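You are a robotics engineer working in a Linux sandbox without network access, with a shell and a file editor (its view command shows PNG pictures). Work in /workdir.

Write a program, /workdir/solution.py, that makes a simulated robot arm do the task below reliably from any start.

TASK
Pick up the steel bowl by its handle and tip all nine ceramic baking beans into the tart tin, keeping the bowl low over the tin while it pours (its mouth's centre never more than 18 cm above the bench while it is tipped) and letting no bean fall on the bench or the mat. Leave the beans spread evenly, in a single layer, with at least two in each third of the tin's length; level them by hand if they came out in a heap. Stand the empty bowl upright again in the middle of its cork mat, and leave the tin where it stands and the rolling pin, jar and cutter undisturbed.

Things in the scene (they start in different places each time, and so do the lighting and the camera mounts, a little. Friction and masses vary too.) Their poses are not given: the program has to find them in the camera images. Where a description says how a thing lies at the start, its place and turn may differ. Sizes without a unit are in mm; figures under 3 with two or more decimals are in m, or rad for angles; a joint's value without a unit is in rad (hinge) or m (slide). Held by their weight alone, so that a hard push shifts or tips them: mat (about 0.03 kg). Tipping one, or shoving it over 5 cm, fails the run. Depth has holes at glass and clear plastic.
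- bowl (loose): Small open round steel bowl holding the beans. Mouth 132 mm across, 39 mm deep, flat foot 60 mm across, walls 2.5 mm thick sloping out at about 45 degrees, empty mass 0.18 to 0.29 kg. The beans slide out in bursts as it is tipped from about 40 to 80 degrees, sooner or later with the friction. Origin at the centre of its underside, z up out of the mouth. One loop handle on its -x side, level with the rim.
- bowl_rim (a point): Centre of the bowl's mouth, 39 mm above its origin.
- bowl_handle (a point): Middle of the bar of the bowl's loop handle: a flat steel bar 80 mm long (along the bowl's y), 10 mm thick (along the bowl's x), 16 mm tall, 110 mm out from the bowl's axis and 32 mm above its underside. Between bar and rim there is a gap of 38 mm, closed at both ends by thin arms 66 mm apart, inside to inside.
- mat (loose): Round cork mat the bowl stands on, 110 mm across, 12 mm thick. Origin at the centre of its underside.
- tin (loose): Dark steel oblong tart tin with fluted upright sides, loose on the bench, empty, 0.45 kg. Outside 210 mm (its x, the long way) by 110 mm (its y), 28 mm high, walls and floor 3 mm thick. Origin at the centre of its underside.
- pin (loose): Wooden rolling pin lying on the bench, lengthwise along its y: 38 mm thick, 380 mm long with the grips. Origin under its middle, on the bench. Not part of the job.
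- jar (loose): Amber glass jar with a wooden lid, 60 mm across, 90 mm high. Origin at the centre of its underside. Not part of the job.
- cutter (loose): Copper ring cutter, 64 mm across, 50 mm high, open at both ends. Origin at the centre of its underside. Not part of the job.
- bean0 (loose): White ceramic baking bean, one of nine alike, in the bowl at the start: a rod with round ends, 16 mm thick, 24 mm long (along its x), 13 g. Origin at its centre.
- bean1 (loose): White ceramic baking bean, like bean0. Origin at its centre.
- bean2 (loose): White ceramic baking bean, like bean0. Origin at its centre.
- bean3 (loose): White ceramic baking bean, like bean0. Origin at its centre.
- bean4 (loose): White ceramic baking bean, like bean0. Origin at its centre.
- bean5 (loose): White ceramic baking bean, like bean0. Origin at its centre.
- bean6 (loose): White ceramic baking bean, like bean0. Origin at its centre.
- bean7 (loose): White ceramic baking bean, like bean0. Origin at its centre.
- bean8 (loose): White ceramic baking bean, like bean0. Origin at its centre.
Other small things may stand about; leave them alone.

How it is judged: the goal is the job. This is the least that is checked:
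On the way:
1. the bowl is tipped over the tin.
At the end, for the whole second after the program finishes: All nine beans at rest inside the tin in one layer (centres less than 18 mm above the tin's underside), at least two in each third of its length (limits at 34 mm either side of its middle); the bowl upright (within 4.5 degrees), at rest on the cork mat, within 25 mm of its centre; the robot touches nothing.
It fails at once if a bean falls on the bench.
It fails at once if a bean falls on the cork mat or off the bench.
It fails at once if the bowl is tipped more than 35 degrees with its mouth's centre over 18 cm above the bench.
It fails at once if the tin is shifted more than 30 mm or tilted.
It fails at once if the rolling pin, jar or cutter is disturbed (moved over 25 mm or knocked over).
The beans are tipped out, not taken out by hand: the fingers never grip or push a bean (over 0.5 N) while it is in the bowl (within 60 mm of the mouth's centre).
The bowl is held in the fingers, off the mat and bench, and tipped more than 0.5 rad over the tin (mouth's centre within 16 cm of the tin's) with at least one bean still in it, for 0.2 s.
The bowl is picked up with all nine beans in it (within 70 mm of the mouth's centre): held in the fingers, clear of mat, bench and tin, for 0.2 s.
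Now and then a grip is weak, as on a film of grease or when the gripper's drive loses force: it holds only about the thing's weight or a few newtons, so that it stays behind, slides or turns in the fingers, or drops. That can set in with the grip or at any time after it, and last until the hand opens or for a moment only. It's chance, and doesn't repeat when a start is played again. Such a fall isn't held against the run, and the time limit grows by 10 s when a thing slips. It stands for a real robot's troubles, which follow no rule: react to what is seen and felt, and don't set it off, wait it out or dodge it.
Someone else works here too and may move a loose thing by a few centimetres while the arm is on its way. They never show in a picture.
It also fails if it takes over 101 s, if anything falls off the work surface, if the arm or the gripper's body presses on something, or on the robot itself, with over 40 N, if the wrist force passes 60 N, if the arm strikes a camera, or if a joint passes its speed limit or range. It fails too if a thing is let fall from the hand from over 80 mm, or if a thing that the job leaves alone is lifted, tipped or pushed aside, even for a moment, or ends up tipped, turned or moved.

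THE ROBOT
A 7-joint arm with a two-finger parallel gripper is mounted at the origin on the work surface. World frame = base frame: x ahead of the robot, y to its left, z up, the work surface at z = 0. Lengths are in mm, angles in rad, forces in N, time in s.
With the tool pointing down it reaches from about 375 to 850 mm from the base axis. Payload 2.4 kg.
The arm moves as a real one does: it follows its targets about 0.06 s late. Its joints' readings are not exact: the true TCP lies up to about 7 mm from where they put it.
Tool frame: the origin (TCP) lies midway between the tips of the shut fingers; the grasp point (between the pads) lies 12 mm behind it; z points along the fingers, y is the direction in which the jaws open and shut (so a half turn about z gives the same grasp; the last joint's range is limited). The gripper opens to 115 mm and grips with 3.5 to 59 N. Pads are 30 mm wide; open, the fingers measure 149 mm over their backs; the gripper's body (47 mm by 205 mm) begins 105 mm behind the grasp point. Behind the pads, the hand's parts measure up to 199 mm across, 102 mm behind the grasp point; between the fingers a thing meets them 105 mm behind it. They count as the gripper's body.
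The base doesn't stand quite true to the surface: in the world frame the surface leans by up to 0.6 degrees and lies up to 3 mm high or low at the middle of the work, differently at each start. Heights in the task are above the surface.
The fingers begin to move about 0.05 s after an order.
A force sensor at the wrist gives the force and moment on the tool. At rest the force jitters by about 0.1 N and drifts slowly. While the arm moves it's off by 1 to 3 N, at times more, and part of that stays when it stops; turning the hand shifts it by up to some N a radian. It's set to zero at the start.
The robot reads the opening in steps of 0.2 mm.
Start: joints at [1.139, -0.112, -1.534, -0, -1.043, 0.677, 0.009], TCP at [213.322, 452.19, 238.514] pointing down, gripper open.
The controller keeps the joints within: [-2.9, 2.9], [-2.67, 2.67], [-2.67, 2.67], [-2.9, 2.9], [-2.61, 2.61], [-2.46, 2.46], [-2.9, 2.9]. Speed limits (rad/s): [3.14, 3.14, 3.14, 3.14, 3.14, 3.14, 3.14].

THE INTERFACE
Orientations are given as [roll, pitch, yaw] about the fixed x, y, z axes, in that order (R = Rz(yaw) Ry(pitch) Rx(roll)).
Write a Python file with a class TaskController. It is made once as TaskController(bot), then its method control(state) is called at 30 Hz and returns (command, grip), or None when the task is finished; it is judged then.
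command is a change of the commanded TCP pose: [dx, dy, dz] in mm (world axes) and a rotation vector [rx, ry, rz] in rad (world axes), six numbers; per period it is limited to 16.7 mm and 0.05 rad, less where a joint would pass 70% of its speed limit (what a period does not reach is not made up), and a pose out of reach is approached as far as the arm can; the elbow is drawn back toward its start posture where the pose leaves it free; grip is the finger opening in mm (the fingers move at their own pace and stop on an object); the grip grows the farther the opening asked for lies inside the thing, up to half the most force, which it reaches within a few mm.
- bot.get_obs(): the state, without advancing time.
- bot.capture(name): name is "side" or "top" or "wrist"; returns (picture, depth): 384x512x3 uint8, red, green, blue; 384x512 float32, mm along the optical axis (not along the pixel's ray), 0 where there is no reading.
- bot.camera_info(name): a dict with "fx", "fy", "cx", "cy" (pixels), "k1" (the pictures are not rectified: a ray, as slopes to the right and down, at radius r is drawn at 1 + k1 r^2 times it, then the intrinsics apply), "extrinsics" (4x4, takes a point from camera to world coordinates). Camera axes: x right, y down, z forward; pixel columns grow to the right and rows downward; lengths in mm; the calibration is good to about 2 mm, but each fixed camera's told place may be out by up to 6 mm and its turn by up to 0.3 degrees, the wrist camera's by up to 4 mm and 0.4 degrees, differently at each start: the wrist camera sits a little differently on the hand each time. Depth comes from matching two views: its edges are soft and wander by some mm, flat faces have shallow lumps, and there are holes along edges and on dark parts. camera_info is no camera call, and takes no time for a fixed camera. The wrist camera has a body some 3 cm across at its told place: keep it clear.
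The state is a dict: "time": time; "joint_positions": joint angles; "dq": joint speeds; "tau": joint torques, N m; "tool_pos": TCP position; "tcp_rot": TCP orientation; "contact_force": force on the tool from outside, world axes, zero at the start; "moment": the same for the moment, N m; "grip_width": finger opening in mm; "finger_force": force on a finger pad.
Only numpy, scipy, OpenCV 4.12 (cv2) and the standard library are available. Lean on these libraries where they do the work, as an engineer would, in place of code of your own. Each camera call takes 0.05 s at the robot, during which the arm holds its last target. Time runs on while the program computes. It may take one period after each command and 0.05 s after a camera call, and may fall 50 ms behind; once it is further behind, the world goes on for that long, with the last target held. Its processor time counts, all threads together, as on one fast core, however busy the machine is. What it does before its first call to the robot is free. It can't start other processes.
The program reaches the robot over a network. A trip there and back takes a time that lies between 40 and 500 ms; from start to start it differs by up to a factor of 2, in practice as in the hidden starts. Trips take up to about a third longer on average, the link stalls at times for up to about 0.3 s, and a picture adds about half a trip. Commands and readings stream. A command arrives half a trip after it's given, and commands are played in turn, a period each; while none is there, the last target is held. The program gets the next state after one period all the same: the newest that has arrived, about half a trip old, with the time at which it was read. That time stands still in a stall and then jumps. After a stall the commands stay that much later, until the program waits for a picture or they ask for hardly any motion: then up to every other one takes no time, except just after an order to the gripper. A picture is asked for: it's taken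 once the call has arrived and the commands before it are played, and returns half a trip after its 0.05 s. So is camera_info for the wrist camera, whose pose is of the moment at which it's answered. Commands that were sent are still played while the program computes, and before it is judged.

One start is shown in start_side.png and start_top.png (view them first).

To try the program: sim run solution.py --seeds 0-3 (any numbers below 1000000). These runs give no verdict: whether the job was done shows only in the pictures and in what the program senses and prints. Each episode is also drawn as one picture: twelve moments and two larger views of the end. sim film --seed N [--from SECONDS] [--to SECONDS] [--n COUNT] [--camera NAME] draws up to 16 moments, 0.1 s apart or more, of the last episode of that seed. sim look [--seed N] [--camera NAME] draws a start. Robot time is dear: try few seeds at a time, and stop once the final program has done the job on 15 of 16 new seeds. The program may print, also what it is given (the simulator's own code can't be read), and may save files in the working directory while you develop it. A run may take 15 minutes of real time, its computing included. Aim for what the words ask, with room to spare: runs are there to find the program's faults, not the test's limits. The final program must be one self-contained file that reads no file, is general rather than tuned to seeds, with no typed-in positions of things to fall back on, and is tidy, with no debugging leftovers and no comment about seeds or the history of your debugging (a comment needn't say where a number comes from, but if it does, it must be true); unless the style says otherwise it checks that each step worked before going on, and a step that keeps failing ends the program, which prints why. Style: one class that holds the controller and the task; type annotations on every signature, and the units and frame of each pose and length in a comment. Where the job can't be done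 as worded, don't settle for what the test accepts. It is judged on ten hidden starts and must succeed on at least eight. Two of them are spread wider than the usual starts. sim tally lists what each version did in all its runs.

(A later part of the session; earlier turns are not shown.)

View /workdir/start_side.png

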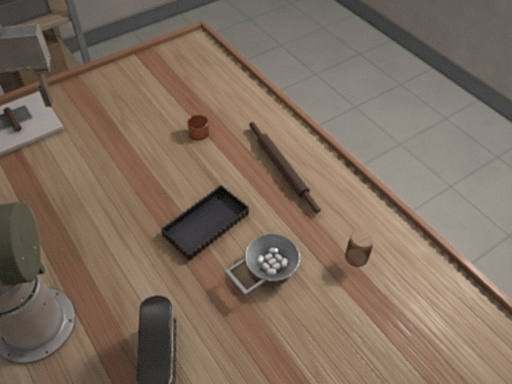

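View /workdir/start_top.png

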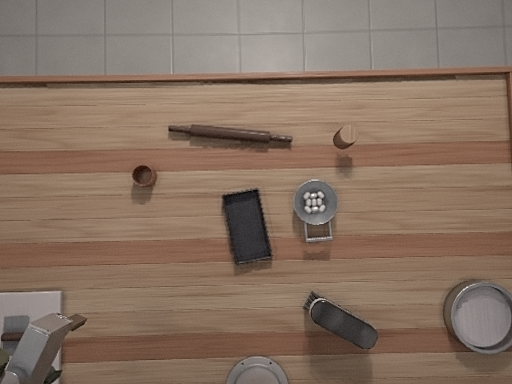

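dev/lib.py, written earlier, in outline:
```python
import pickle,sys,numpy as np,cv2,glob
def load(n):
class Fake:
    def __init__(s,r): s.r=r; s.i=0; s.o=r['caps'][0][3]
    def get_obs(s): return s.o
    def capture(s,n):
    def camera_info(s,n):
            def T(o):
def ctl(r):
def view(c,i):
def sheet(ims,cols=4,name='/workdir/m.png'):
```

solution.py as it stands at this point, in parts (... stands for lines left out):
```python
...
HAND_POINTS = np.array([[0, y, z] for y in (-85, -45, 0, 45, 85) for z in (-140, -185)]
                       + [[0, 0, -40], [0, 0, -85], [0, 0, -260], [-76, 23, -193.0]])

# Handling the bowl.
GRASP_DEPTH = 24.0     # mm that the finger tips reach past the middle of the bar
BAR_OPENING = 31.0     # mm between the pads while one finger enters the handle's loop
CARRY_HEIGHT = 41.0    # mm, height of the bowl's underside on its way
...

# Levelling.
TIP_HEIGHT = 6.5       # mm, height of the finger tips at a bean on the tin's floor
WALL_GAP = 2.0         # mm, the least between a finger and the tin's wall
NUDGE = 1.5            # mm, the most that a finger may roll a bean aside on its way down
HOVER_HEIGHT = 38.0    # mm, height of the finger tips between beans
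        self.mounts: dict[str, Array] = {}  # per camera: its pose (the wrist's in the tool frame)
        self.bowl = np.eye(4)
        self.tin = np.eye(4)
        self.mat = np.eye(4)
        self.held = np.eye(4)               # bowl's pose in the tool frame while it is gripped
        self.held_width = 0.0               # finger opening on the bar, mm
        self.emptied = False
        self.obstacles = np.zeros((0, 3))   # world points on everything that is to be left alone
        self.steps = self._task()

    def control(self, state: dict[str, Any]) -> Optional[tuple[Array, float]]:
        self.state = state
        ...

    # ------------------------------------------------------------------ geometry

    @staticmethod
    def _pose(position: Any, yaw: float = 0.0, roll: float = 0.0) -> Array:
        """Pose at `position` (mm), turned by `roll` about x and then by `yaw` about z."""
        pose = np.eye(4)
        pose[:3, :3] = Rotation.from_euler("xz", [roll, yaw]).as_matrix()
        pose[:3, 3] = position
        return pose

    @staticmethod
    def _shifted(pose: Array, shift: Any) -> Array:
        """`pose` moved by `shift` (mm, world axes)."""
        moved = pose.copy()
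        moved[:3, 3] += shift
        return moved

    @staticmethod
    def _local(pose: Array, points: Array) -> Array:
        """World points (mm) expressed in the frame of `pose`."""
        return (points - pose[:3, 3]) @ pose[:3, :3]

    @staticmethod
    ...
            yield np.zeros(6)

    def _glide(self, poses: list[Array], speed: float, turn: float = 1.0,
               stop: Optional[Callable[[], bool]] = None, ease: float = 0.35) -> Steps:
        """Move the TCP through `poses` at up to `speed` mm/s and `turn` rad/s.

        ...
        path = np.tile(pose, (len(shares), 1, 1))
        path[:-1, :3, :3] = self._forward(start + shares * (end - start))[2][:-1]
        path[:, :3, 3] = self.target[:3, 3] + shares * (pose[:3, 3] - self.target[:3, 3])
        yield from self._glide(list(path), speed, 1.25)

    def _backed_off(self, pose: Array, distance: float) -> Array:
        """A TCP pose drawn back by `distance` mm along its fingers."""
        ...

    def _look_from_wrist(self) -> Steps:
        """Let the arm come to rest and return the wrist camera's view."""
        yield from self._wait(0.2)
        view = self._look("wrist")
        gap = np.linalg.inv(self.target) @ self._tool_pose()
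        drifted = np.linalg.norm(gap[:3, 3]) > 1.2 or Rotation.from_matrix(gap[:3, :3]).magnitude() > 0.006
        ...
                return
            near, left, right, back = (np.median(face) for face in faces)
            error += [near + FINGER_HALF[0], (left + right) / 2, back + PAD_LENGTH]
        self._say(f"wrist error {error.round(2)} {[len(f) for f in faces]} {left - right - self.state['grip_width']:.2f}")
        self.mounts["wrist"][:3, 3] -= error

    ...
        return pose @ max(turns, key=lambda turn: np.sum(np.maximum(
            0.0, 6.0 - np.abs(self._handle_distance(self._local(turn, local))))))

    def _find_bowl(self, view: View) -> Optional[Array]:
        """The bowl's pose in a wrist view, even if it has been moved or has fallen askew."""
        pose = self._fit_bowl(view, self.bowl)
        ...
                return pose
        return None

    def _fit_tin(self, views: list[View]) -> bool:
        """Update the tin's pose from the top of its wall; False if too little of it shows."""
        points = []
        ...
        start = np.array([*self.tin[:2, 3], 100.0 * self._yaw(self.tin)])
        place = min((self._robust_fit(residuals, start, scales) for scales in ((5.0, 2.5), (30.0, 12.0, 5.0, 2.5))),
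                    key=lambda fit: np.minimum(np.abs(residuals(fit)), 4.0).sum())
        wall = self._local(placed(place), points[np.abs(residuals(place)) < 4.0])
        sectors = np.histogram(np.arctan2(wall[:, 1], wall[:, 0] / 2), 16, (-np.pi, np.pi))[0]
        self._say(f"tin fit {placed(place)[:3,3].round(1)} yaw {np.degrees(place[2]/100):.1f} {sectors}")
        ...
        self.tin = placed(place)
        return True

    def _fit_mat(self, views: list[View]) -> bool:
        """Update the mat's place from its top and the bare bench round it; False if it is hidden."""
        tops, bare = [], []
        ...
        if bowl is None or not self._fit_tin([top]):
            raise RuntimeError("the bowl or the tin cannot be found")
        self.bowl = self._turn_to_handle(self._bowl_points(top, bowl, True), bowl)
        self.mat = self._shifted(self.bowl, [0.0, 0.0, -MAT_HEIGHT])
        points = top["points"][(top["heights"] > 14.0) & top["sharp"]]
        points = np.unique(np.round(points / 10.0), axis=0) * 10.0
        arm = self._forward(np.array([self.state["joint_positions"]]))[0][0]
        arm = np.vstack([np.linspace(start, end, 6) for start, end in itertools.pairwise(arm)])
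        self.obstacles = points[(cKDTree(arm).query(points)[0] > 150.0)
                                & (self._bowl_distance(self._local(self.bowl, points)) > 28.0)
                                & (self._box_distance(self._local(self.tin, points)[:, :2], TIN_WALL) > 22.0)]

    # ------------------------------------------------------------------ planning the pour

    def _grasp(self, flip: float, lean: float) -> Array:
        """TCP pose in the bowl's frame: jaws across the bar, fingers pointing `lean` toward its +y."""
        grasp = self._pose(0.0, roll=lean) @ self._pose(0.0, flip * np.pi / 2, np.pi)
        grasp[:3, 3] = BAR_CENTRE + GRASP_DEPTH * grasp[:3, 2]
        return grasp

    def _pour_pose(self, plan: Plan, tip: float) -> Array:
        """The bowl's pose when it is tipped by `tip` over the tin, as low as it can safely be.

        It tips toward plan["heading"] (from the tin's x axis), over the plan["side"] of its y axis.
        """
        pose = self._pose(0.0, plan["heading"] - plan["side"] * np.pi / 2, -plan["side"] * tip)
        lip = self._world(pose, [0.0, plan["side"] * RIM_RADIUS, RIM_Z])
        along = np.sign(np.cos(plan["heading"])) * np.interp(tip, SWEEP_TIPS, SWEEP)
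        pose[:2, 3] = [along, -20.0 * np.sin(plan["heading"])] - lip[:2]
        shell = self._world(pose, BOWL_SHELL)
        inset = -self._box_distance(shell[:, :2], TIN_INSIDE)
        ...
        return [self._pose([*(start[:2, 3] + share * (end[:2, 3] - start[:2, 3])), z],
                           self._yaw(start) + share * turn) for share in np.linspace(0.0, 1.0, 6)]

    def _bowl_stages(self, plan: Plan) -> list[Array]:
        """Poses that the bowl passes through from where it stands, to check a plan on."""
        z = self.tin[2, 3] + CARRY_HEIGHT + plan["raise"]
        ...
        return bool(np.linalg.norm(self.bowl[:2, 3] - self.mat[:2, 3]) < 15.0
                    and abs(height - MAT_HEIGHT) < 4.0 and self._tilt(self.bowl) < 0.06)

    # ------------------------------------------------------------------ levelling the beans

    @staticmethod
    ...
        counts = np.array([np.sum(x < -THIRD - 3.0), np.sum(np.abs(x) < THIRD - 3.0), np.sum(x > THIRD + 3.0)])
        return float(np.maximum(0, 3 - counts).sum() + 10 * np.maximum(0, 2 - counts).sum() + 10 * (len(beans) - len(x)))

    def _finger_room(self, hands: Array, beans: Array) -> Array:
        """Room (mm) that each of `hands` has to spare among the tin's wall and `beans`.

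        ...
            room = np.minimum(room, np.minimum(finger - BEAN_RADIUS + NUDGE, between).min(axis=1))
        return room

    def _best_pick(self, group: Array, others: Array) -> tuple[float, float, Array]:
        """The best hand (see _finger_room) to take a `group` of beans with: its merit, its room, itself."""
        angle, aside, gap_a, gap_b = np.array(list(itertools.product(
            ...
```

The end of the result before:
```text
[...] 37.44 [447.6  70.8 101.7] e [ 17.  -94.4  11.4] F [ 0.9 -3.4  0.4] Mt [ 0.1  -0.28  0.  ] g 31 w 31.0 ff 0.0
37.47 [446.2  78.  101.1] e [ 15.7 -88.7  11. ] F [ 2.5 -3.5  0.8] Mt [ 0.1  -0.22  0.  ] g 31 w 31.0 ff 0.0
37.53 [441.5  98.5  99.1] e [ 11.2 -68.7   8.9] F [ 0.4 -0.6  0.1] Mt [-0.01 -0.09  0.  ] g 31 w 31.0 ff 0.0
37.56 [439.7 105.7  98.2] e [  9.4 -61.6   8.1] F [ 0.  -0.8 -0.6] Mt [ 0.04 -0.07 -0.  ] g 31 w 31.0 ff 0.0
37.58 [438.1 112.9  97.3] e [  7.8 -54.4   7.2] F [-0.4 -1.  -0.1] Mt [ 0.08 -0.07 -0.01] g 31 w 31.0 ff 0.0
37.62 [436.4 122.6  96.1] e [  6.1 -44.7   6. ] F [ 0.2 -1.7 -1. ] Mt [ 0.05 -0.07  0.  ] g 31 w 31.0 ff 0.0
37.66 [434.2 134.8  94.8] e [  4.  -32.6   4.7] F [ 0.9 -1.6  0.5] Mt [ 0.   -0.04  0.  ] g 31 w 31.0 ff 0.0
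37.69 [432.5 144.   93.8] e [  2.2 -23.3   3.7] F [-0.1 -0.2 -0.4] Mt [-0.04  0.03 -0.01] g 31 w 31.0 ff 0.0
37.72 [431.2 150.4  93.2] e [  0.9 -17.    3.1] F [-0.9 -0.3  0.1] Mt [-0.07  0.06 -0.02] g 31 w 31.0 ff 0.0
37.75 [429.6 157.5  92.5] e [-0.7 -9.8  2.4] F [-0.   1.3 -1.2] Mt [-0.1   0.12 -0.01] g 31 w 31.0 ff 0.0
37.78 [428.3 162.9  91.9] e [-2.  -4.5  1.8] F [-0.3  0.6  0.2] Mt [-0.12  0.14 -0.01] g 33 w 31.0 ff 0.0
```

```bash
cd /workdir; cp solution.py dev/v2.py; python3 - <<'E'
import re
s=open('solution.py').read()
def rep(a,b,n=1):
    global s
    assert s.count(a)>=1,a
    s=s.replace(a,b)
def cut(a,b,new):
    global s
    i=s.index(a);j=s.index(b,i) if b else len(s)
    s=s[:i]+new+s[j:]
rep('''        self.held_width = 0.0               # finger opening on the bar, mm
        self.emptied = False
''','''        self.held_width = 0.0               # finger opening on the bar, mm
        self.bench_z = 0.0                  # world z of the bench where the bowl was last found, mm
        self.emptied = False
        self.deadline = TIME_LIMIT          # s
''')
rep('''        self.mat = np.eye(4)
''','''        self.mat = np.eye(4)                # turned as the bowl stood on it at the start
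''')
rep('''        yield from self._glide(list(path), speed, 1.25)
''','''        if np.linalg.norm(pose[:2, 3] - self.target[:2, 3]) > 170.0:
            path[:-1, 2, 3] = np.maximum(path[:-1, 2, 3], TRAVEL_Z)
        yield from self._glide(list(path), speed, 1.25)
''')
rep('ease: float = 0.35','ease: float = 0.5')
rep('''# Handling the bowl.
''','''TRAVEL_Z = 140.0       # mm, world z of the finger tips on long moves: above the jar

# Handling the bowl.
''')
rep('''        self._say(f"wrist error''','''        self._say(f"wrist error''')
cut('        wall = self._local(placed(place), points[np.abs(res','    def _fit_mat','''        x, y, _ = self._local(placed(place), points[np.abs(residuals(place)) < 4.0]).T
        side_seen = len(np.unique(np.round(x[np.abs(x) < TIN_WALL[0] - 12.0] / 10.0)))  # in 10 mm pieces
        end_seen = len(np.unique(np.round(y[np.abs(y) < TIN_WALL[1] - 12.0] / 10.0)))
        self._say(f"tin fit {placed(place)[:3,3].round(1)} yaw {np.degrees(place[2]/100):.1f} {side_seen} {end_seen} {len(x) / len(points):.2f}")  #DBG
        if side_seen < 10 or end_seen < 5 or len(x) < 0.4 * len(points):
            return False
        self.tin = placed(place)
        return True

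''')
cut('    def _find_bowl','    def _fit_tin','''    def _find_bowl(self, view: View) -> bool:
        """Update the bowl's pose from a wrist view, even if it has been moved or has fallen askew."""
        pose = self._fit_bowl(view, self.bowl)
        if pose is None:
            points = self._bowl_points(view, self.bowl, False)
            high = points[points[:, 2] > self._bench_z(view, self.bowl[:3, 3]) + TIN_HEIGHT + 3.0]
            tips = [(0.0, 0.0)] + [(yaw, 0.7) for yaw in np.arange(6) * np.pi / 3]
            for yaw, tip in tips if len(high) > 100 else []:
                start = self._pose(np.median(high, axis=0), yaw, tip) @ self._pose([0.0, 0.0, -28.0])
                start = self._align_bowl(self._thin(high, 300), start, (25.0, 10.0, 2.0), 6)
                pose = self._fit_bowl(view, self._turn_to_handle(points, start))
                if pose is not None:
                    break
        if pose is not None:
            self.bowl, self.bench_z = pose, self._bench_z(view, pose[:3, 3])
        return pose is not None

''')
rep('''        self.mat = self._shifted(self.bowl, [0.0, 0.0, -MAT_HEIGHT])
        points = top["points"][(top["heights"] > 14.0) & top["sharp"]]
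        points = np.unique(np.round(points / 10.0), axis=0) * 10.0
''','''        self.bench_z = self._bench_z(top, bowl[:3, 3])
        self.mat = self._pose([*bowl[:2, 3], self.bench_z], self._yaw(self.bowl))
        points = top["points"][(top["heights"] > 14.0) & top["sharp"]]
        points = np.unique(np.round(points / 10.0), axis=0) * 10.0
''')
rep('''        self.obstacles = points[(cKDTree''','''        points = points[(cKDTree''')
rep('''                                & (self._bowl_distance(self._local(self.bowl, points)) > 28.0)
                                & (self._box_distance(self._local(self.tin, points)[:, :2], TIN_WALL) > 22.0)]
''','''                        & (self._bowl_distance(self._local(self.bowl, points)) > 28.0)
                        & (self._box_distance(self._local(self.tin, points)[:, :2], TIN_WALL) > 22.0)]
        self.obstacles = np.vstack([points, points * [1.0, 1.0, 0.6]])  # tops, and the unseen sides below
''')
cut('    def _grasp(','    def _pour_pose','''    def _grasp(self, flip: float, lean: float) -> Array:
        """TCP pose in the bowl's frame: jaws across the bar, fingers leaning by `lean` toward its +y.

        The tips reach GRASP_DEPTH past the bar, or as far as the bench or the tin below allows.
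        """
        grasp = self._pose(0.0, roll=lean) @ self._pose(0.0, flip * np.pi / 2, np.pi)
        grasp[:3, 3] = BAR_CENTRE + GRASP_DEPTH * grasp[:3, 2]
        tool = self.bowl @ grasp
        span = BAR_OPENING / 2 + 2 * FINGER_HALF[1]
        tips = self._world(tool, [[x * FINGER_HALF[0], y * span, 0.0] for x in (-1, 1) for y in (-1, 0, 1)])
        over_tin = self._box_distance(self._local(self.tin, tips)[:, :2], TIN_WALL) < 8.0
        too_low = np.max(self.bench_z + 4.5 + TIN_HEIGHT * over_tin - tips[:, 2])
        return self._backed_off(grasp, max(too_low, 0.0) / max(-tool[2, 2], 0.3))

''')
cut('    def _bowl_stages','    # ------------------------------------------------------------------ levelling','''    def _righting_path(self, tipped: Array, height: float) -> list[Array]:
        """Bowl poses from `tipped` back to upright, with the lowest point at `height` mm throughout."""
        roll = np.arctan2(tipped[2, 1], tipped[2, 2])
        path = []
        for back in np.linspace(0.0, roll, 10):
            pose = tipped @ self._pose([0.0, 0.0, 30.0], roll=-back) @ self._pose([0.0, 0.0, -30.0])
            pose[2, 3] += self.tin[2, 3] + height - self._world(pose, BOWL_SHELL)[:, 2].min()
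            path.append(pose)
        return path

    def _bowl_stages(self, route: Plan) -> list[Array]:
        """Poses that the bowl passes through, from where it is until it is back on the mat."""
        z = self.tin[2, 3] + CARRY_HEIGHT + route["raise"]
        if route["pour"]:
            pours = [self._pour_pose(route, tip) for tip in (0.0, SWEEP_TIPS[0], SWEEP_TIPS[-1], FULL_TIP)]
            there = [*self._carry_path(self.bowl, pours[0], z), *pours[1:]]
            there.append(self._righting_path(there[-1], CARRY_HEIGHT)[-1])
        else:
            there = [self._pose([*self.bowl[:2, 3], z], self._yaw(self.bowl))] * 10
        return [self.bowl, *there, *self._carry_path(there[-1], self.mat, z)[1:]]

    def _plan(self) -> Plan:
        """The way to handle the bowl that leaves the most room to the arm's limits and the obstacles.

        "flip", "lean": see _grasp; "side", "heading": see _pour_pose; "skew": the heading's angle
        to the tin's length; "raise": mm to carry it higher than usual; "pour": 0 to take it
        straight to the mat, because it is empty or lies too badly for a grip that can pour.
        """
        routes = [{"pour": 0.0, "skew": 0.0, "raise": extra} for extra in (0.0, 30.0)]
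        on_mat = np.linalg.norm(self.bowl[:2, 3] - self.mat[:2, 3]) < 20.0 and self._tilt(self.bowl) < 0.1
        if not self.emptied:
            routes = ([] if on_mat else routes) + [
                {"pour": 1.0, "side": side, "heading": end + skew, "skew": skew, "raise": extra}
                for side, end, skew, extra in itertools.product(
                    (1.0, -1.0), (0.0, np.pi), (0.0, -0.45, 0.45, -0.9, 0.9), (0.0, 30.0))]
        grips = [{"flip": flip, "lean": lean} for flip in (1.0, -1.0) for lean in (-0.65, -0.42, 0.0, 0.42, 0.65)]
        grasps = np.array([self._grasp(**grip) for grip in grips])
        stages = np.array([self._bowl_stages(route) for route in routes])
        route_index, grip_index = np.array([
            (i, j) for i, route in enumerate(routes) for j, grip in enumerate(grips)
            if not route["pour"] or grip["lean"] * route["side"] > 0.0]).T
        plans = [{**routes[i], **grips[j]} for i, j in zip(route_index, grip_index)]
        tools = stages[route_index] @ grasps[grip_index, None]
        joints = [self._inverse(tools[:, 0])]
        for stage in range(1, tools.shape[1]):
            joints.append(self._inverse(tools[:, stage], joints[-1]))
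        joints = np.stack(joints, 1)
        arm = self._forward(joints.reshape(-1, 7))[0].reshape(*joints.shape[:2], 8, 3)
        tree = cKDTree(self.obstacles)

        def gap(poses: Array, points: Array) -> Array:
            placed = points @ poses[..., :3, :3].swapaxes(-1, -2) + poses[..., None, :3, 3]
            return tree.query(placed, distance_upper_bound=65.0)[0].min(axis=(1, 2))

        # Each margin is 0 at the limit and 1 where there is room enough.
        margins = {
            "joint range": (JOINT_LIMITS - np.abs(joints)).min(axis=(1, 2)) / 0.35,
            "reach": (905.0 - np.linalg.norm(arm[:, :, 5] - arm[:, :, 1], axis=-1)).min(1) / 50.0,
            "arm's base": (np.linalg.norm(arm[:, :, 5, :2], axis=-1) - 200.0).min(1) / 100.0,
            "wrist height": (arm[:, :, 4:6, 2].min(axis=(1, 2)) - 200.0) / 80.0,
            "hand": (gap(tools, HAND_POINTS) - 32.0) / 30.0,
            "bowl": (gap(stages[:, 1:], BOWL_SHELL[::5]) - 5.0)[route_index] / 20.0,
            "grasp depth": np.sum((grasps[:, :3, 3] - BAR_CENTRE) * grasps[:, :3, 2], axis=1)[grip_index] / 20.0,
        }
        cost = sum(10.0 * np.maximum(0.0, 1.0 - margin) ** 2 for margin in margins.values())
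        cost += 0.15 * np.abs(np.diff(joints, axis=1)).max(axis=2).sum(axis=1)
        cost += [0.5 * (p["flip"] < 0) + 3.0 * abs(p["skew"]) + p["raise"] / 30.0 - 2.5 * p["pour"] for p in plans]
        best = int(np.argmin(cost))
        self._say(f"plan { {k: round(v, 2) for k, v in plans[best].items()} } cost {np.sort(cost)[:2].round(2)} { {k: round(float(m[best]), 2) for k, m in margins.items() if m[best] < 1.2} }")  #DBG
        tightest = min(margins, key=lambda name: margins[name][best])
        if margins[tightest][best] < -0.2:
            raise RuntimeError(f"there is no safe way to handle the bowl ({tightest})")
        return plans[best]

    # ------------------------------------------------------------------ handling the bowl

    def _slipped(self) -> bool:
        """Whether the fingers no longer sit on the bar as they did when they took it."""
        return abs(self.state["grip_width"] - self.held_width) > 1.5 or self.state["finger_force"] < 15.0

    def _check_hold(self) -> Steps:
        """Measure how the bowl sits in the hand; returns the view, or None if it is not held firmly."""
        view = yield from self._look_from_wrist()
        self.bowl = self._tool_pose() @ self.held
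        if self._slipped() or not self._find_bowl(view):
            return None
        self.held = np.linalg.inv(self._tool_pose()) @ self.bowl
        self._say(f"bar in tool {self._world(self.held, BAR_CENTRE).round(1)} rot {Rotation.from_matrix(self.held[:3,:3]).as_euler('xyz',degrees=True).round(1)} w {self.state['grip_width']:.1f} ff {self.state['finger_force']:.1f}")  #DBG
        return view

    def _move_bowl(self, poses: list[Array], speed: float, turn: float = 0.9) -> Steps:
        """Move the held bowl through `poses`, going on after a brief slip; False if the grip is lost."""
        for _ in range(3):
            path = [pose @ np.linalg.inv(self.held) for pose in poses]
            if (yield from self._glide(path, speed, turn, self._slipped)):
                self.bowl = poses[-1]
                return True
            self._say(f"the grip on the bowl gave way at {self.state['finger_force']:.0f} N")
            poses = poses[int(np.argmin([np.linalg.norm((pose - self.target) * [100.0, 100.0, 100.0, 1.0])
                                         for pose in path])):]
            if (yield from self._check_hold()) is None:
                break
        return False

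    def _pick_up(self, plan: Plan) -> Steps:
        """Take the bowl by its handle and lift it; returns whether it is held well."""
        self.opening = BAR_OPENING
        yield from self._travel(self._backed_off(self.bowl @ self._grasp(plan["flip"], plan["lean"]), 150.0))
        for _ in range(4):
            view = yield from self._look_from_wrist()
            if not self._find_bowl(view):
                return False
            grasp = self._grasp(plan["flip"], plan["lean"])
            ready = self._backed_off(self.bowl @ grasp, 60.0)
            if np.linalg.norm(ready[:3, 3] - self.target[:3, 3]) < 6.0:
                break
            yield from self._glide([self._backed_off(ready, min(60.0, -self._local(ready, self.target[:3, 3])[2])), ready], 160.0)
        else:
            return False
        if abs(self.bowl[2, 3] - self.bench_z - MAT_HEIGHT) < 3.0 and np.linalg.norm(self.bowl[:2, 3] - self.mat[:2, 3]) < 80.0:
            self.mat[:2, 3] = self.bowl[:2, 3]
        self.held = np.linalg.inv(grasp)
        if not (yield from self._glide([ready, self.bowl @ grasp], 55.0, stop=self._bump_guard(6.0))):
            return False
        yield from self._close(0.0)
        self.held_width = self.state["grip_width"]
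        if abs(self.held_width - 2.0 * BAR_HALF[0]) > 2.5:
            return False
        lift = max(15.0, self.bench_z + CARRY_HEIGHT + 3.0 - self._world(self.bowl, BOWL_SHELL)[:, 2].min())
        if not (yield from self._move_bowl([self._shifted(self.bowl, [0.0, 0.0, lift])], 50.0)):
            return False
        if (yield from self._check_hold()) is None:
            return False
        return bool(np.linalg.norm(self._world(self.held @ grasp, 0.0 * BAR_CENTRE)) < 8.0)

    def _carry(self, goal: Array, extra: float, speed: float) -> Steps:
        """Carry the bowl upright to above `goal`, `extra` mm higher than usual; returns as _check_hold."""
        z = max(self.bench_z, goal[2, 3]) + CARRY_HEIGHT + extra
        if not (yield from self._move_bowl(self._carry_path(self.bowl, goal, z), speed)):
            return None
        return (yield from self._check_hold())

    def _pour(self, plan: Plan) -> Steps:
        """Tip the beans along the tin and right the bowl again; returns whether it is still held."""
        located = self._fit_tin(self._look_from_afar())
        start = self._pour_pose(plan, 0.0)
        start[2, 3] = self.bench_z
        view = yield from self._carry(start, plan["raise"], 170.0)
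        if view is None:
            return False
        self.tin[2, 3] = self._bench_z(view, self.tin[:3, 3])
        if not (self._fit_tin([view, *self._look_from_afar()]) or located):
            raise RuntimeError("the tin cannot be seen well enough to pour")
        for first, last, speed, turn in ((0.0, SAFE_TIP, 100.0, 0.6), (SAFE_TIP, SWEEP_TIPS[0], 60.0, 0.25),
                                         (SWEEP_TIPS[0], SWEEP_TIPS[-1], 22.0, 0.1),
                                         (SWEEP_TIPS[-1], FULL_TIP, 70.0, 0.25)):
            self._say(f"tip {first} {last}")  #DBG
            path = [self._pour_pose(plan, tip) for tip in np.linspace(first, last, 15)]
            if not (yield from self._move_bowl(path, speed, turn)):
                return False
            if last in (SAFE_TIP, FULL_TIP):
                view = yield from self._check_hold()
                if view is None:
                    return False
                if last == SAFE_TIP:
                    self._fit_tin([view, *self._look_from_afar()])
        return (yield from self._move_bowl(self._righting_path(self.bowl, CARRY_HEIGHT), 150.0))

    def _put_back(self, plan: Plan) -> Steps:
        """Stand the bowl on the middle of its mat; returns whether it was held all the way."""
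        if (yield from self._check_hold()) is None:
            return False
        self._fit_mat(self._look_from_afar())
        view = yield from self._carry(self._pose([*self.mat[:2, 3], self.bench_z], self._yaw(self.mat)), plan["raise"], 190.0)
        if view is None:
            return False
        self._fit_mat([view])
        rest = self._pose([*self.mat[:2, 3], self.bench_z + MAT_HEIGHT], self._yaw(self.mat))
        above = self._shifted(rest, [0.0, 0.0, self.bowl[2, 3] - rest[2, 3]])
        if not (yield from self._move_bowl([above, self._shifted(rest, [0.0, 0.0, 5.0])], 70.0)):
            return False
        yield from self._glide([self._shifted(rest, [0.0, 0.0, -2.0]) @ np.linalg.inv(self.held)], 16.0,
                               stop=self._bump_guard(4.0), ease=0.25)
        self.bowl = rest
        return True

    def _set_down_here(self) -> Steps:
        """With a failing grip: right the hand and lower it until the bowl rests on what is below."""
        bowl = self.target @ self.held
        if self._tilt(bowl) > 0.4 and self._box_distance(self._local(self.tin, bowl[:3, 3])[:2], TIN_WALL) < 40.0:
            path = self._righting_path(bowl, TIN_HEIGHT + 2.0)
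            yield from self._glide([pose @ np.linalg.inv(self.held) for pose in path], 120.0, 0.9)
            bowl = path[-1]
        drop = min(self._world(bowl, BOWL_SHELL)[:, 2].min() - 2.0, self.target[2, 3] - 14.0) - self.bench_z
        if drop > 0.0:
            yield from self._glide([self._shifted(self.target, [0.0, 0.0, -drop])], 25.0,
                                   stop=self._bump_guard(4.0), ease=0.25)
        self.bowl = self.target @ self.held

    def _let_go(self) -> Steps:
        """Open the fingers, draw them out of the handle and find the bowl again; returns the view."""
        if self.state["grip_width"] > 4.0:
            yield from self._open(BAR_OPENING)
        clear = self._shifted(self._backed_off(self.target, 110.0), [0.0, 0.0, 40.0])
        yield from self._glide([self._backed_off(self.target, 55.0), clear], 160.0)
        self.opening = BAR_OPENING
        view = yield from self._look_from_wrist()
        if not self._find_bowl(view):
            overhead = self._pose([*self.bowl[:2, 3], 230.0], np.arctan2(self.bowl[1, 3], self.bowl[0, 3]) + np.pi, np.pi)
            yield from self._travel(overhead @ self._pose([40.0, -20.0, 0.0]))
            view = yield from self._look_from_wrist()
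            if not self._find_bowl(view):
                raise RuntimeError("the bowl cannot be found again")
        return view

    def _bowl_is_back(self, view: View) -> bool:
        """Whether the bowl stands upright on the middle of its mat."""
        self._fit_mat([view])
        return bool(np.linalg.norm(self.bowl[:2, 3] - self.mat[:2, 3]) < 15.0
                    and abs(self.bowl[2, 3] - self.bench_z - MAT_HEIGHT) < 4.0 and self._tilt(self.bowl) < 0.06)

    def _empty_bowl(self) -> Steps:
        """Pour and put the bowl back, taking it again whenever the grip fails or beans are left."""
        for _ in range(6):
            plan = self._plan()
            done = yield from self._pick_up(plan)
            if done and plan["pour"]:
                done = yield from self._pour(plan)
            if done:
                done = yield from self._put_back(plan)
            if not done:
                self._say("the bowl is not held well: taking it again")
                if self.opening == 0.0 and self.state["grip_width"] > 4.0:
                    yield from self._set_down_here()
            view = yield from self._let_go()
            self.emptied = not self._beans_in_bowl(view)
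            if self.emptied and self._bowl_is_back(view):
                return
            self._fit_tin([view])
        raise RuntimeError("the bowl could not be emptied and put back")

''')
cut('    @staticmethod\n    def _unevenness','    def _finger_room','''    @staticmethod
    def _unevenness(beans: Array) -> int:
        """How many beans the thirds lack of three each, plus 10 for each fault that must be mended.

        The faults: a bean rides on others, or a third has fewer than two clear of its limits.
        """
        x = beans[beans[:, 2] < RIDING_HEIGHT, 0]
        counts = np.bincount(np.digitize(x, [-THIRD, THIRD]), minlength=3)
        sure = np.array([np.sum(x < -THIRD - 3.0), np.sum(np.abs(x) < THIRD - 3.0), np.sum(x > THIRD + 3.0)])
        return int(np.maximum(0, 3 - counts).sum() + 10 * (np.maximum(0, 2 - sure).sum() + len(beans) - len(x)))

''')
cut('    def _best_pick',None,'''    def _best_pick(self, bean: Array, others: Array, angles: Array) -> tuple[float, float, Array]:
        """The best hand (see _finger_room) to take `bean` with: its merit, its room (mm), itself."""
        gaps = (0.0, 2.0, 4.5)  # mm from the bean to either pad
        angle, aside, near, far = np.array(list(itertools.product(
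            angles, (0.0, -3.0, 3.0, -6.0, 6.0, -8.5, 8.5, -10.5, 10.5), gaps, gaps))).T
        ahead = (far - near) / 2
        opening = 2 * (BEAN_RADIUS + BEAN_CORE * np.abs(np.cos(angle - bean[3]))) + near + far
        hands = np.c_[bean[0] + ahead * np.cos(angle) - aside * np.sin(angle),
                      bean[1] + ahead * np.sin(angle) + aside * np.cos(angle), angle, opening]
        room = np.minimum(self._finger_room(hands, others[others[:, 2] > bean[2] - 9.0]),
                          np.minimum(near, far) + NUDGE)
        merit = 2.0 * np.minimum(room, 2.5) + 0.5 * room - 0.02 * aside ** 2 - 0.5 * np.abs(angle)
        best = np.argmax(merit)
        return merit[best], room[best], hands[best]

    def _best_place(self, pick: Array, third: int, others: Array, angles: Array) -> tuple[float, Array]:
        """The best hand (see _finger_room) to leave a bean in a third (-1, 0, 1): its room (mm), itself."""
        x, y, angle = np.array(list(itertools.product(
            np.arange(-18.0, 19.0, 4.0), np.arange(-32.0, 33.0, 4.0), angles[::2]))).T
        hands = np.c_[2 * THIRD * third + x, y, angle, np.full(len(x), pick[3])]
        room = self._finger_room(hands, others)
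        apart = cKDTree(others[:, :2]).query(hands[:, :2])[0]
        best = np.argmax(np.minimum(room, 7.0) + 0.04 * apart - 0.06 * np.abs(x) - np.abs(angle - pick[2]))
        return room[best], hands[best]

    def _plan_move(self, beans: Array, angles: Array, failed: list[Array]) -> Optional[tuple[Array, Array, Array]]:
        """The bean whose move evens the spread best, with the hands that take it and leave it."""
        now = self._unevenness(beans)
        least_room = 0.0 if now >= 10 else 1.5
        moves = []
        for index, bean in enumerate(beans):
            others = np.delete(beans, index, axis=0)
            moved = [np.vstack([others, [2 * THIRD * third, 0.0, BEAN_RADIUS, 0.0, 0.0]]) for third in (-1, 0, 1)]
            gains = [now - self._unevenness(after) for after in moved]
            misses = sum(np.linalg.norm(bean[:2] - missed[:2]) < 6.0 for missed in failed)
            if max(gains) > 0 and misses < 2:
                merit, room, pick = self._best_pick(bean, others, angles)
                moves += [(merit - 3.0 * misses + 0.3 * gain + 0.5 * abs(third), bean, others, pick, third)
                          for third, gain in zip((-1, 0, 1), gains) if gain > 0 and room >= least_room]
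        for _, bean, others, pick, third in sorted(moves, key=lambda move: -move[0]):
            room, place = self._best_place(pick, third, others, angles)
            if room >= least_room:
                self._say(f"move {bean[:3].round(1)} merit {_:.1f} pick {pick.round(1)} place {place.round(1)} room {room:.1f}")  #DBG
                return bean, pick, place
        return None

    def _plan_drag(self, beans: Array) -> tuple[Array, Array, Array]:
        """A bean to roll out of a pack too tight for the fingers, and the shut hands to do it between."""
        thirds = np.digitize(beans[:, 0], [-THIRD, THIRD]) - 1
        counts = np.bincount(thirds + 1, minlength=3)
        crowded = np.argmax(counts) - 1
        toward = -crowded or np.sign(counts[0] - counts[2] + 0.5)
        exposed = np.where(thirds == crowded, toward * beans[:, 0] - 0.2 * np.abs(beans[:, 1]), -np.inf)
        bean = beans[np.argmax(beans[:, 2] if beans[:, 2].max() >= RIDING_HEIGHT else exposed)]
        limits = TIN_INSIDE - 2 * FINGER_HALF[1] - 4.0
        start = np.clip(bean[:2] - [6.0 * toward, np.copysign(4.0, bean[1])], -limits, limits)
        end = np.clip(start + [38.0 * toward, -0.3 * start[1]], -limits, limits)
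        return bean, np.r_[start, 0.0, 0.0], np.r_[end, 0.0, 0.0]

    def _hand_pose(self, view: View, hand: Array, height: float, base_yaw: float) -> Array:
        """TCP pose, pointing down, for a hand (see _finger_room) with its tips at `height` mm."""
        place = self._world(self.tin, [hand[0], hand[1], 0.0])
        return self._pose([place[0], place[1], self._bench_z(view, place) + height], base_yaw + hand[2], np.pi)

    def _lower_hand(self, pose: Array) -> Steps:
        """Go down to the TCP `pose` gently; eases off and returns False if the fingers meet something."""
        if (yield from self._glide([pose], 28.0, stop=self._bump_guard(4.0), ease=0.3)):
            return True
        yield from self._glide([self._shifted(self._tool_pose(), [0.0, 0.0, 3.0])], 150.0, ease=0.1)
        return False

    def _move_bean(self, view: View, bean: Array, pick: Array, place: Array, base_yaw: float) -> Steps:
        """Take a bean and set it down elsewhere in the tin; returns whether it was taken."""
        def at(hand: Array, height: float) -> Array:
            return self._hand_pose(view, hand, height, base_yaw)

        self.opening = pick[3]
        low = max(TIP_HEIGHT, bean[2] - 4.5)
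        hover = HOVER_HEIGHT + low - TIP_HEIGHT
        yield from self._glide([at(pick, hover + 15.0), at(pick, hover - 4.0)], 170.0, 1.25)
        taken = (yield from self._lower_hand(at(pick, low))) and (yield from self._close(6.0))
        self._say(f"taken {taken} w {self.state['grip_width']:.1f} ff {self.state['finger_force']:.1f}")  #DBG
        if taken:
            yield from self._glide([at(pick, hover + 4.0), at(place, hover + 4.0), at(place, 31.0)], 120.0, 1.25, ease=0.4)
            self._say(f"placed w {self.state['grip_width']:.1f} ff {self.state['finger_force']:.1f}")  #DBG
            if self.state["grip_width"] > 7.0:
                yield from self._lower_hand(at(place, TIP_HEIGHT + 1.5))
        yield from self._open(min(pick[3], self.state["grip_width"] + 8.0))
        yield from self._glide([self._shifted(self.target, [0.0, 0.0, 32.0])], 110.0, ease=0.4)
        return taken

    def _drag_bean(self, view: View, bean: Array, start: Array, end: Array, base_yaw: float) -> Steps:
        """Lay the shut finger tips lightly on a bean and draw it along."""
        def at(hand: Array, above: float) -> Array:
            return self._hand_pose(view, hand, bean[2] + BEAN_RADIUS + above, base_yaw)

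        self.opening = 0.0
        yield from self._glide([at(start, 35.0), at(start, 4.0)], 130.0, 1.25)
        yield from self._wait(0.35)
        self._say(f"drag {bean.round(1)} {start.round(1)} {end.round(1)}")  #DBG
        yield from self._glide([at(start, -5.0)], 5.0, stop=self._bump_guard(1.2), ease=0.1)
        pressed = self.target[2, 3] - at(start, 0.0)[2, 3]
        self._say(f"touch {pressed:.1f}")  #DBG
        yield from self._glide([at(end, pressed), at(end, 25.0)], 45.0, stop=self._bump_guard(15.0))
        yield from self._glide([self._shifted(self.target, [0.0, 0.0, 20.0])], 110.0, ease=0.3)

    def _level(self) -> Steps:
        """Move beans one by one until each third of the tin holds three, or no better can be done."""
        yaws = self._yaw(self.tin) + np.array([-0.5, 0.5]) * np.pi  # hand yaws with the jaws along the tin
        wrists = self._inverse(np.array([self._pose(self.tin[:3, 3], yaw, np.pi) for yaw in yaws]))[:, 6]
        best = np.argmin(np.abs(wrists))
        turn = yaws[best] - self._yaw(self.tin)
        middle = np.clip(0.0, wrists[best] - 1.0, wrists[best] + 1.0)  # keeps the last joint in range
        angles = np.radians(7.5) * (np.arange(-12, 13) + 2 * np.round(middle / np.radians(15.0)))
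        failed: list[Array] = []
        while True:
            yield from self._travel(self._pose(self.tin[:3, 3] + [0.0, 0.0, 90.0], self._yaw(self.tin) + turn, np.pi)
                                    @ self._pose([54.0, -23.0, 0.0]))
            view = yield from self._look_from_wrist()
            if not (self._fit_tin([view]) or self._fit_tin([view, self._look("top"), self._look("side")])):
                raise RuntimeError("the tin cannot be seen")
            beans = self._find_beans(view)
            self._say(f"beans {len(beans)} uneven {self._unevenness(beans)} x {np.sort(beans[:, 0]).round(0)} hmax {beans[:, 2].max():.1f}")  #DBG
            if len(beans) < 6:
                raise RuntimeError(f"only {len(beans)} beans can be seen in the tin")
            faulty = self._unevenness(beans) >= 10
            if self.state["time"] > (self.deadline - 10.5 if faulty else TIME_LIMIT - 22.0):
                break
            base_yaw = self._yaw(self.tin) + turn
            move = self._plan_move(beans, angles, failed)
            if move is not None:
                if not (yield from self._move_bean(view, *move, base_yaw)):
                    failed.append(move[0])
            elif faulty:
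                yield from self._drag_bean(view, *self._plan_drag(beans), base_yaw)
            else:
                break
        counts = np.bincount(np.digitize(beans[:, 0], [-THIRD, THIRD]), minlength=3)
        self._say(f"{'out of time' if faulty else 'done'}: the thirds of the tin hold {counts.tolist()} beans")

    # ------------------------------------------------------------------ the task

    def _task(self) -> Steps:
        self._survey()
        self._calibrate_wrist()
        yield from self._empty_bowl()
        yield from self._level()
''')
rep('''WALL_GAP = 2.0 ''','''RIDING_HEIGHT = 16.0   # mm, height of its centre from which a bean counts as lying on others
WALL_GAP = 2.0 ''')
rep('toward = -crowded or np.sign(counts[0] - counts[2] + 0.5)','toward = -crowded or np.sign(counts[0] - counts[2] + 0.5)')
rep("        yield from self._wait(0.2)\n        view","        yield from self._wait(0.25)\n        view")
s='\n'.join(l+'  #DBG' if re.search(r'_say\(f"(shift|wrist error|bowl fit|mat fit)',l) and '#DBG' not in l else l for l in s.split('\n'))
open('solution.py','w').write(s)
E
cd dev; cat > t4.py <<'E'
from lib import *
import time
r=load('r1855498');c=ctl(r);c._survey();c.bot.i=1;c._calibrate_wrist();t=time.process_time();c._plan();print(time.process_time()-t)
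ob=c.obstacles;c.obstacles=ob[ob[:,0]<330]
rng=np.random.default_rng(0)
for k in range(40):
    while 1:
        b=np.array([rng.uniform(470,720),rng.uniform(-380,330)]);t=np.array([rng.uniform(420,720),rng.uniform(-350,330)])
        if 230<np.linalg.norm(b-t)<500 and np.linalg.norm(t)<780 and np.linalg.norm(b)<790:break
    by,ty=rng.uniform(-1.1,1.1),rng.uniform(0,np.pi)
    c.bowl=c._pose([*b,12],by);c.mat=c._pose([*b,0],by);c.tin=c._pose([*t,0],ty);c.bench_z=0
    print(b.round(),round(by,1),t.round(),round(ty,1),end=' ')
    try:c._plan()
    except RuntimeError as e:print(e)
E
OMP_NUM_THREADS=1 OPENBLAS_NUM_THREADS=1 python3 t4.py | sed "s/'//g; s/\[  0.5 s\] plan//;s/pour: 1.0, //"
```

```text
[  0.2 s] bowl fit [ 596.4 -185.9   10.7] rpy [0. 0. 0.] n 1877 share 0.95 h 61
[  0.2 s] tin fit [488.2 166.2  -1. ] yaw 70.2 19 9 0.88
[  0.5 s] wrist error [ 0.04 -0.17 -0.78] [1587, 470, 570, 666] 17.56
 {side: 1.0, heading: 3.14, skew: 0.0, raise: 0.0, flip: 1.0, lean: 0.65} cost [-1.65 -1.37] {}
0.367265245
[ 629. -188.] 0.7 [ 432. -339.] 2.9  {side: 1.0, heading: 0.0, skew: 0.0, raise: 0.0, flip: 1.0, lean: 0.65} cost [-1.74 -0.72] {reach: 1.04}
[ 652. -255.] -0.4 [679.  18.] 1.3  {side: 1.0, heading: 0.0, skew: 0.0, raise: 0.0, flip: 1.0, lean: 0.65} cost [-2.01 -1.95] {}
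[ 477. -292.] 0.3 [621.  90.] 1.2  {side: 1.0, heading: 0.0, skew: 0.0, raise: 0.0, flip: 1.0, lean: 0.65} cost [-1.78 -1.6 ] {joint range: 1.16}
[719. 316.] 0.4 [626.  92.] 1.2  {side: -1.0, heading: 3.14, skew: 0.0, raise: 0.0, flip: 1.0, lean: -0.65} cost [-1.87 -1.82] {joint range: 1.11}
[504. 132.] -0.0 [ 578. -139.] 2.8  {side: 1.0, heading: 0.0, skew: 0.0, raise: 0.0, flip: 1.0, lean: 0.65} cost [-1.2  -0.89] {joint range: 1.1, reach: 0.85}
[ 619. -140.] -0.6 [537. 255.] 2.0  {side: 1.0, heading: 0.0, skew: 0.0, raise: 0.0, flip: 1.0, lean: 0.65} cost [-1.9  -1.81] {}
[491. 211.] 0.8 [ 656. -187.] 0.2  {side: 1.0, heading: 0.0, skew: 0.0, raise: 0.0, flip: -1.0, lean: 0.65} cost [-0.58 -0.43] {joint range: 0.8}
[ 554. -273.] -0.6 [555. 192.] 0.2  {side: 1.0, heading: 3.14, skew: 0.0, raise: 0.0, flip: 1.0, lean: 0.65} cost [-1.55 -0.89] {joint range: 1.09, reach: 1.03}
[ 571. -239.] -0.4 [447.  45.] 2.1  {side: -1.0, heading: 0.0, skew: 0.0, raise: 0.0, flip: -1.0, lean: -0.65} cost [-1.07 -0.94] {}
[595. -78.] 1.0 [606. 327.] 1.4  {side: 1.0, heading: 0.0, skew: 0.0, raise: 0.0, flip: 1.0, lean: 0.65} cost [-1.71 -1.07] {joint range: 1.13}
[499. 138.] -1.1 [698. 308.] 2.7  {side: -1.0, heading: 3.14, skew: 0.0, raise: 0.0, flip: -1.0, lean: -0.65} cost [-1.11 -0.17] {}
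[715. 300.] 0.9 [465. 311.] 2.6  {side: 1.0, heading: 0.0, skew: 0.0, raise: 0.0, flip: 1.0, lean: 0.65} cost [-1.84 -1.83] {joint range: 1.19}
[ 590. -215.] -0.5 [661. 278.] 1.7  {side: 1.0, heading: 0.0, skew: 0.0, raise: 0.0, flip: 1.0, lean: 0.65} cost [-1.88 -1.83] {}
[659. -16.] 0.8 [ 699. -305.] 0.2  {side: 1.0, heading: 0.45, skew: 0.45, raise: 0.0, flip: 1.0, lean: 0.65} cost [-0.47 -0.24] {}
[608.  42.] -0.2 [ 674. -251.] 2.9  {side: -1.0, heading: 2.69, skew: -0.45, raise: 0.0, flip: 1.0, lean: -0.65} cost [0.01 0.15] {joint range: 1.06, reach: 0.92}
[538. 119.] 0.8 [ 703. -264.] 0.2  {side: 1.0, heading: 0.45, skew: 0.45, raise: 0.0, flip: 1.0, lean: 0.65} cost [-0.45 -0.34] {}
[565. -75.] 0.6 [567. 314.] 1.0  {side: -1.0, heading: 3.14, skew: 0.0, raise: 0.0, flip: -1.0, lean: -0.65} cost [-0.79 -0.25] {joint range: 1.01, reach: 1.0}
[537. 233.] -0.3 [684.  -3.] 3.1  {side: 1.0, heading: 4.04, skew: 0.9, raise: 0.0, flip: 1.0, lean: 0.65} cost [1.04 1.05] {joint range: 0.83}
[ 549. -250.] 0.4 [684. 202.] 3.0  {side: 1.0, heading: 0.0, skew: 0.0, raise: 0.0, flip: 1.0, lean: 0.42} cost [-0.8  -0.77] {joint range: 0.72, reach: 1.02}
[701. 151.] -0.8 [ 678. -182.] 2.1  {side: 1.0, heading: 0.0, skew: 0.0, raise: 0.0, flip: 1.0, lean: 0.65} cost [-1.38 -0.91] {}
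[ 601. -317.] -1.1 [715.  39.] 2.4  {side: -1.0, heading: 3.14, skew: 0.0, raise: 0.0, flip: 1.0, lean: -0.65} cost [-1.67 -1.48] {joint range: 1.04}
[715.  39.] 0.4 [ 516. -222.] 0.6  {side: -1.0, heading: 3.14, skew: 0.0, raise: 0.0, flip: 1.0, lean: -0.65} cost [-1.54 -1.48] {joint range: 0.84}
[614.  48.] -0.0 [ 709. -301.] 2.3  {side: -1.0, heading: 2.69, skew: -0.45, raise: 0.0, flip: 1.0, lean: -0.65} cost [-0.52 -0.03] {}
[ 514. -104.] -0.9 [439. 144.] 1.2  {side: -1.0, heading: 0.0, skew: 0.0, raise: 0.0, flip: -1.0, lean: -0.65} cost [-1.04 -0.14] {}
[ 699. -290.] 0.8 [ 442. -302.] 2.0  {side: 1.0, heading: 3.14, skew: 0.0, raise: 0.0, flip: 1.0, lean: 0.42} cost [-0.27 -0.25] {joint range: 0.96, reach: 0.73, wrist height: 0.79}
[648. -53.] -0.9 [572. 187.] 1.8  {side: 1.0, heading: 0.0, skew: 0.0, raise: 0.0, flip: 1.0, lean: 0.65} cost [-1.82 -1.35] {}
[516. 304.] 0.7 [660. -23.] 1.9  {side: -1.0, heading: 3.14, skew: 0.0, raise: 0.0, flip: 1.0, lean: -0.65} cost [-1.93 -1.89] {}
[ 565. -149.] -0.0 [718. 181.] 1.3  {side: 1.0, heading: 0.0, skew: 0.0, raise: 0.0, flip: 1.0, lean: 0.65} cost [-1.92 -1.68] {}
[505. 120.] 0.8 [666. 318.] 1.3  {side: 1.0, heading: 0.0, skew: 0.0, raise: 0.0, flip: 1.0, lean: 0.65} cost [-1.8  -1.02] {joint range: 1.17}
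[543. 165.] -0.2 [ 591. -286.] 0.2  {side: -1.0, heading: 3.14, skew: 0.0, raise: 0.0, flip: -1.0, lean: -0.65} cost [-1.17 -0.48] {}
[694.  34.] 0.2 [432. 134.] 2.6  {side: -1.0, heading: 0.0, skew: 0.0, raise: 0.0, flip: -1.0, lean: -0.65} cost [-0.96 -0.43] {}
[603. 197.] -0.7 [ 719. -112.] 1.2  {side: 1.0, heading: 0.0, skew: 0.0, raise: 0.0, flip: 1.0, lean: 0.65} cost [-1.74 -1.41] {}
[ 652. -181.] 0.1 [477. 237.] 1.5  {side: 1.0, heading: 0.0, skew: 0.0, raise: 0.0, flip: 1.0, lean: 0.65} cost [-1.61 -1.59] {joint range: 0.91}
[511. 247.] -0.6 [657.  29.] 1.8  {side: -1.0, heading: 3.14, skew: 0.0, raise: 0.0, flip: -1.0, lean: -0.65} cost [-1.37 -1.27] {}
[ 623. -328.] -0.2 [494.  41.] 3.1  {side: 1.0, heading: 0.45, skew: 0.45, raise: 0.0, flip: 1.0, lean: 0.65} cost [-0.26  0.36] {joint range: 1.06}
[ 701. -272.] -0.8 [597. 123.] 1.0  {side: -1.0, heading: 3.14, skew: 0.0, raise: 0.0, flip: -1.0, lean: -0.65} cost [-1.34 -1.24] {joint range: 1.06}
[649. 260.] 0.7 [ 523. -188.] 1.8  {side: -1.0, heading: 3.14, skew: 0.0, raise: 0.0, flip: 1.0, lean: -0.65} cost [-1.72 -1.5 ] {joint range: 0.9}
[ 583. -100.] 0.3 [490. 159.] 2.3  {side: 1.0, heading: 0.0, skew: 0.0, raise: 0.0, flip: 1.0, lean: 0.65} cost [-1.83 -1.77] {joint range: 0.91}
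[683. 204.] 0.7 [537. -33.] 2.1  {side: -1.0, heading: 3.14, skew: 0.0, raise: 0.0, flip: 1.0, lean: -0.42} cost [-1.36 -1.35] {joint range: 1.1, wrist height: 0.77}
[576. -98.] -0.9 [481. 288.] 0.0  {side: -1.0, heading: 3.14, skew: 0.0, raise: 0.0, flip: -1.0, lean: -0.65} cost [-1.19 -0.42] {}
```

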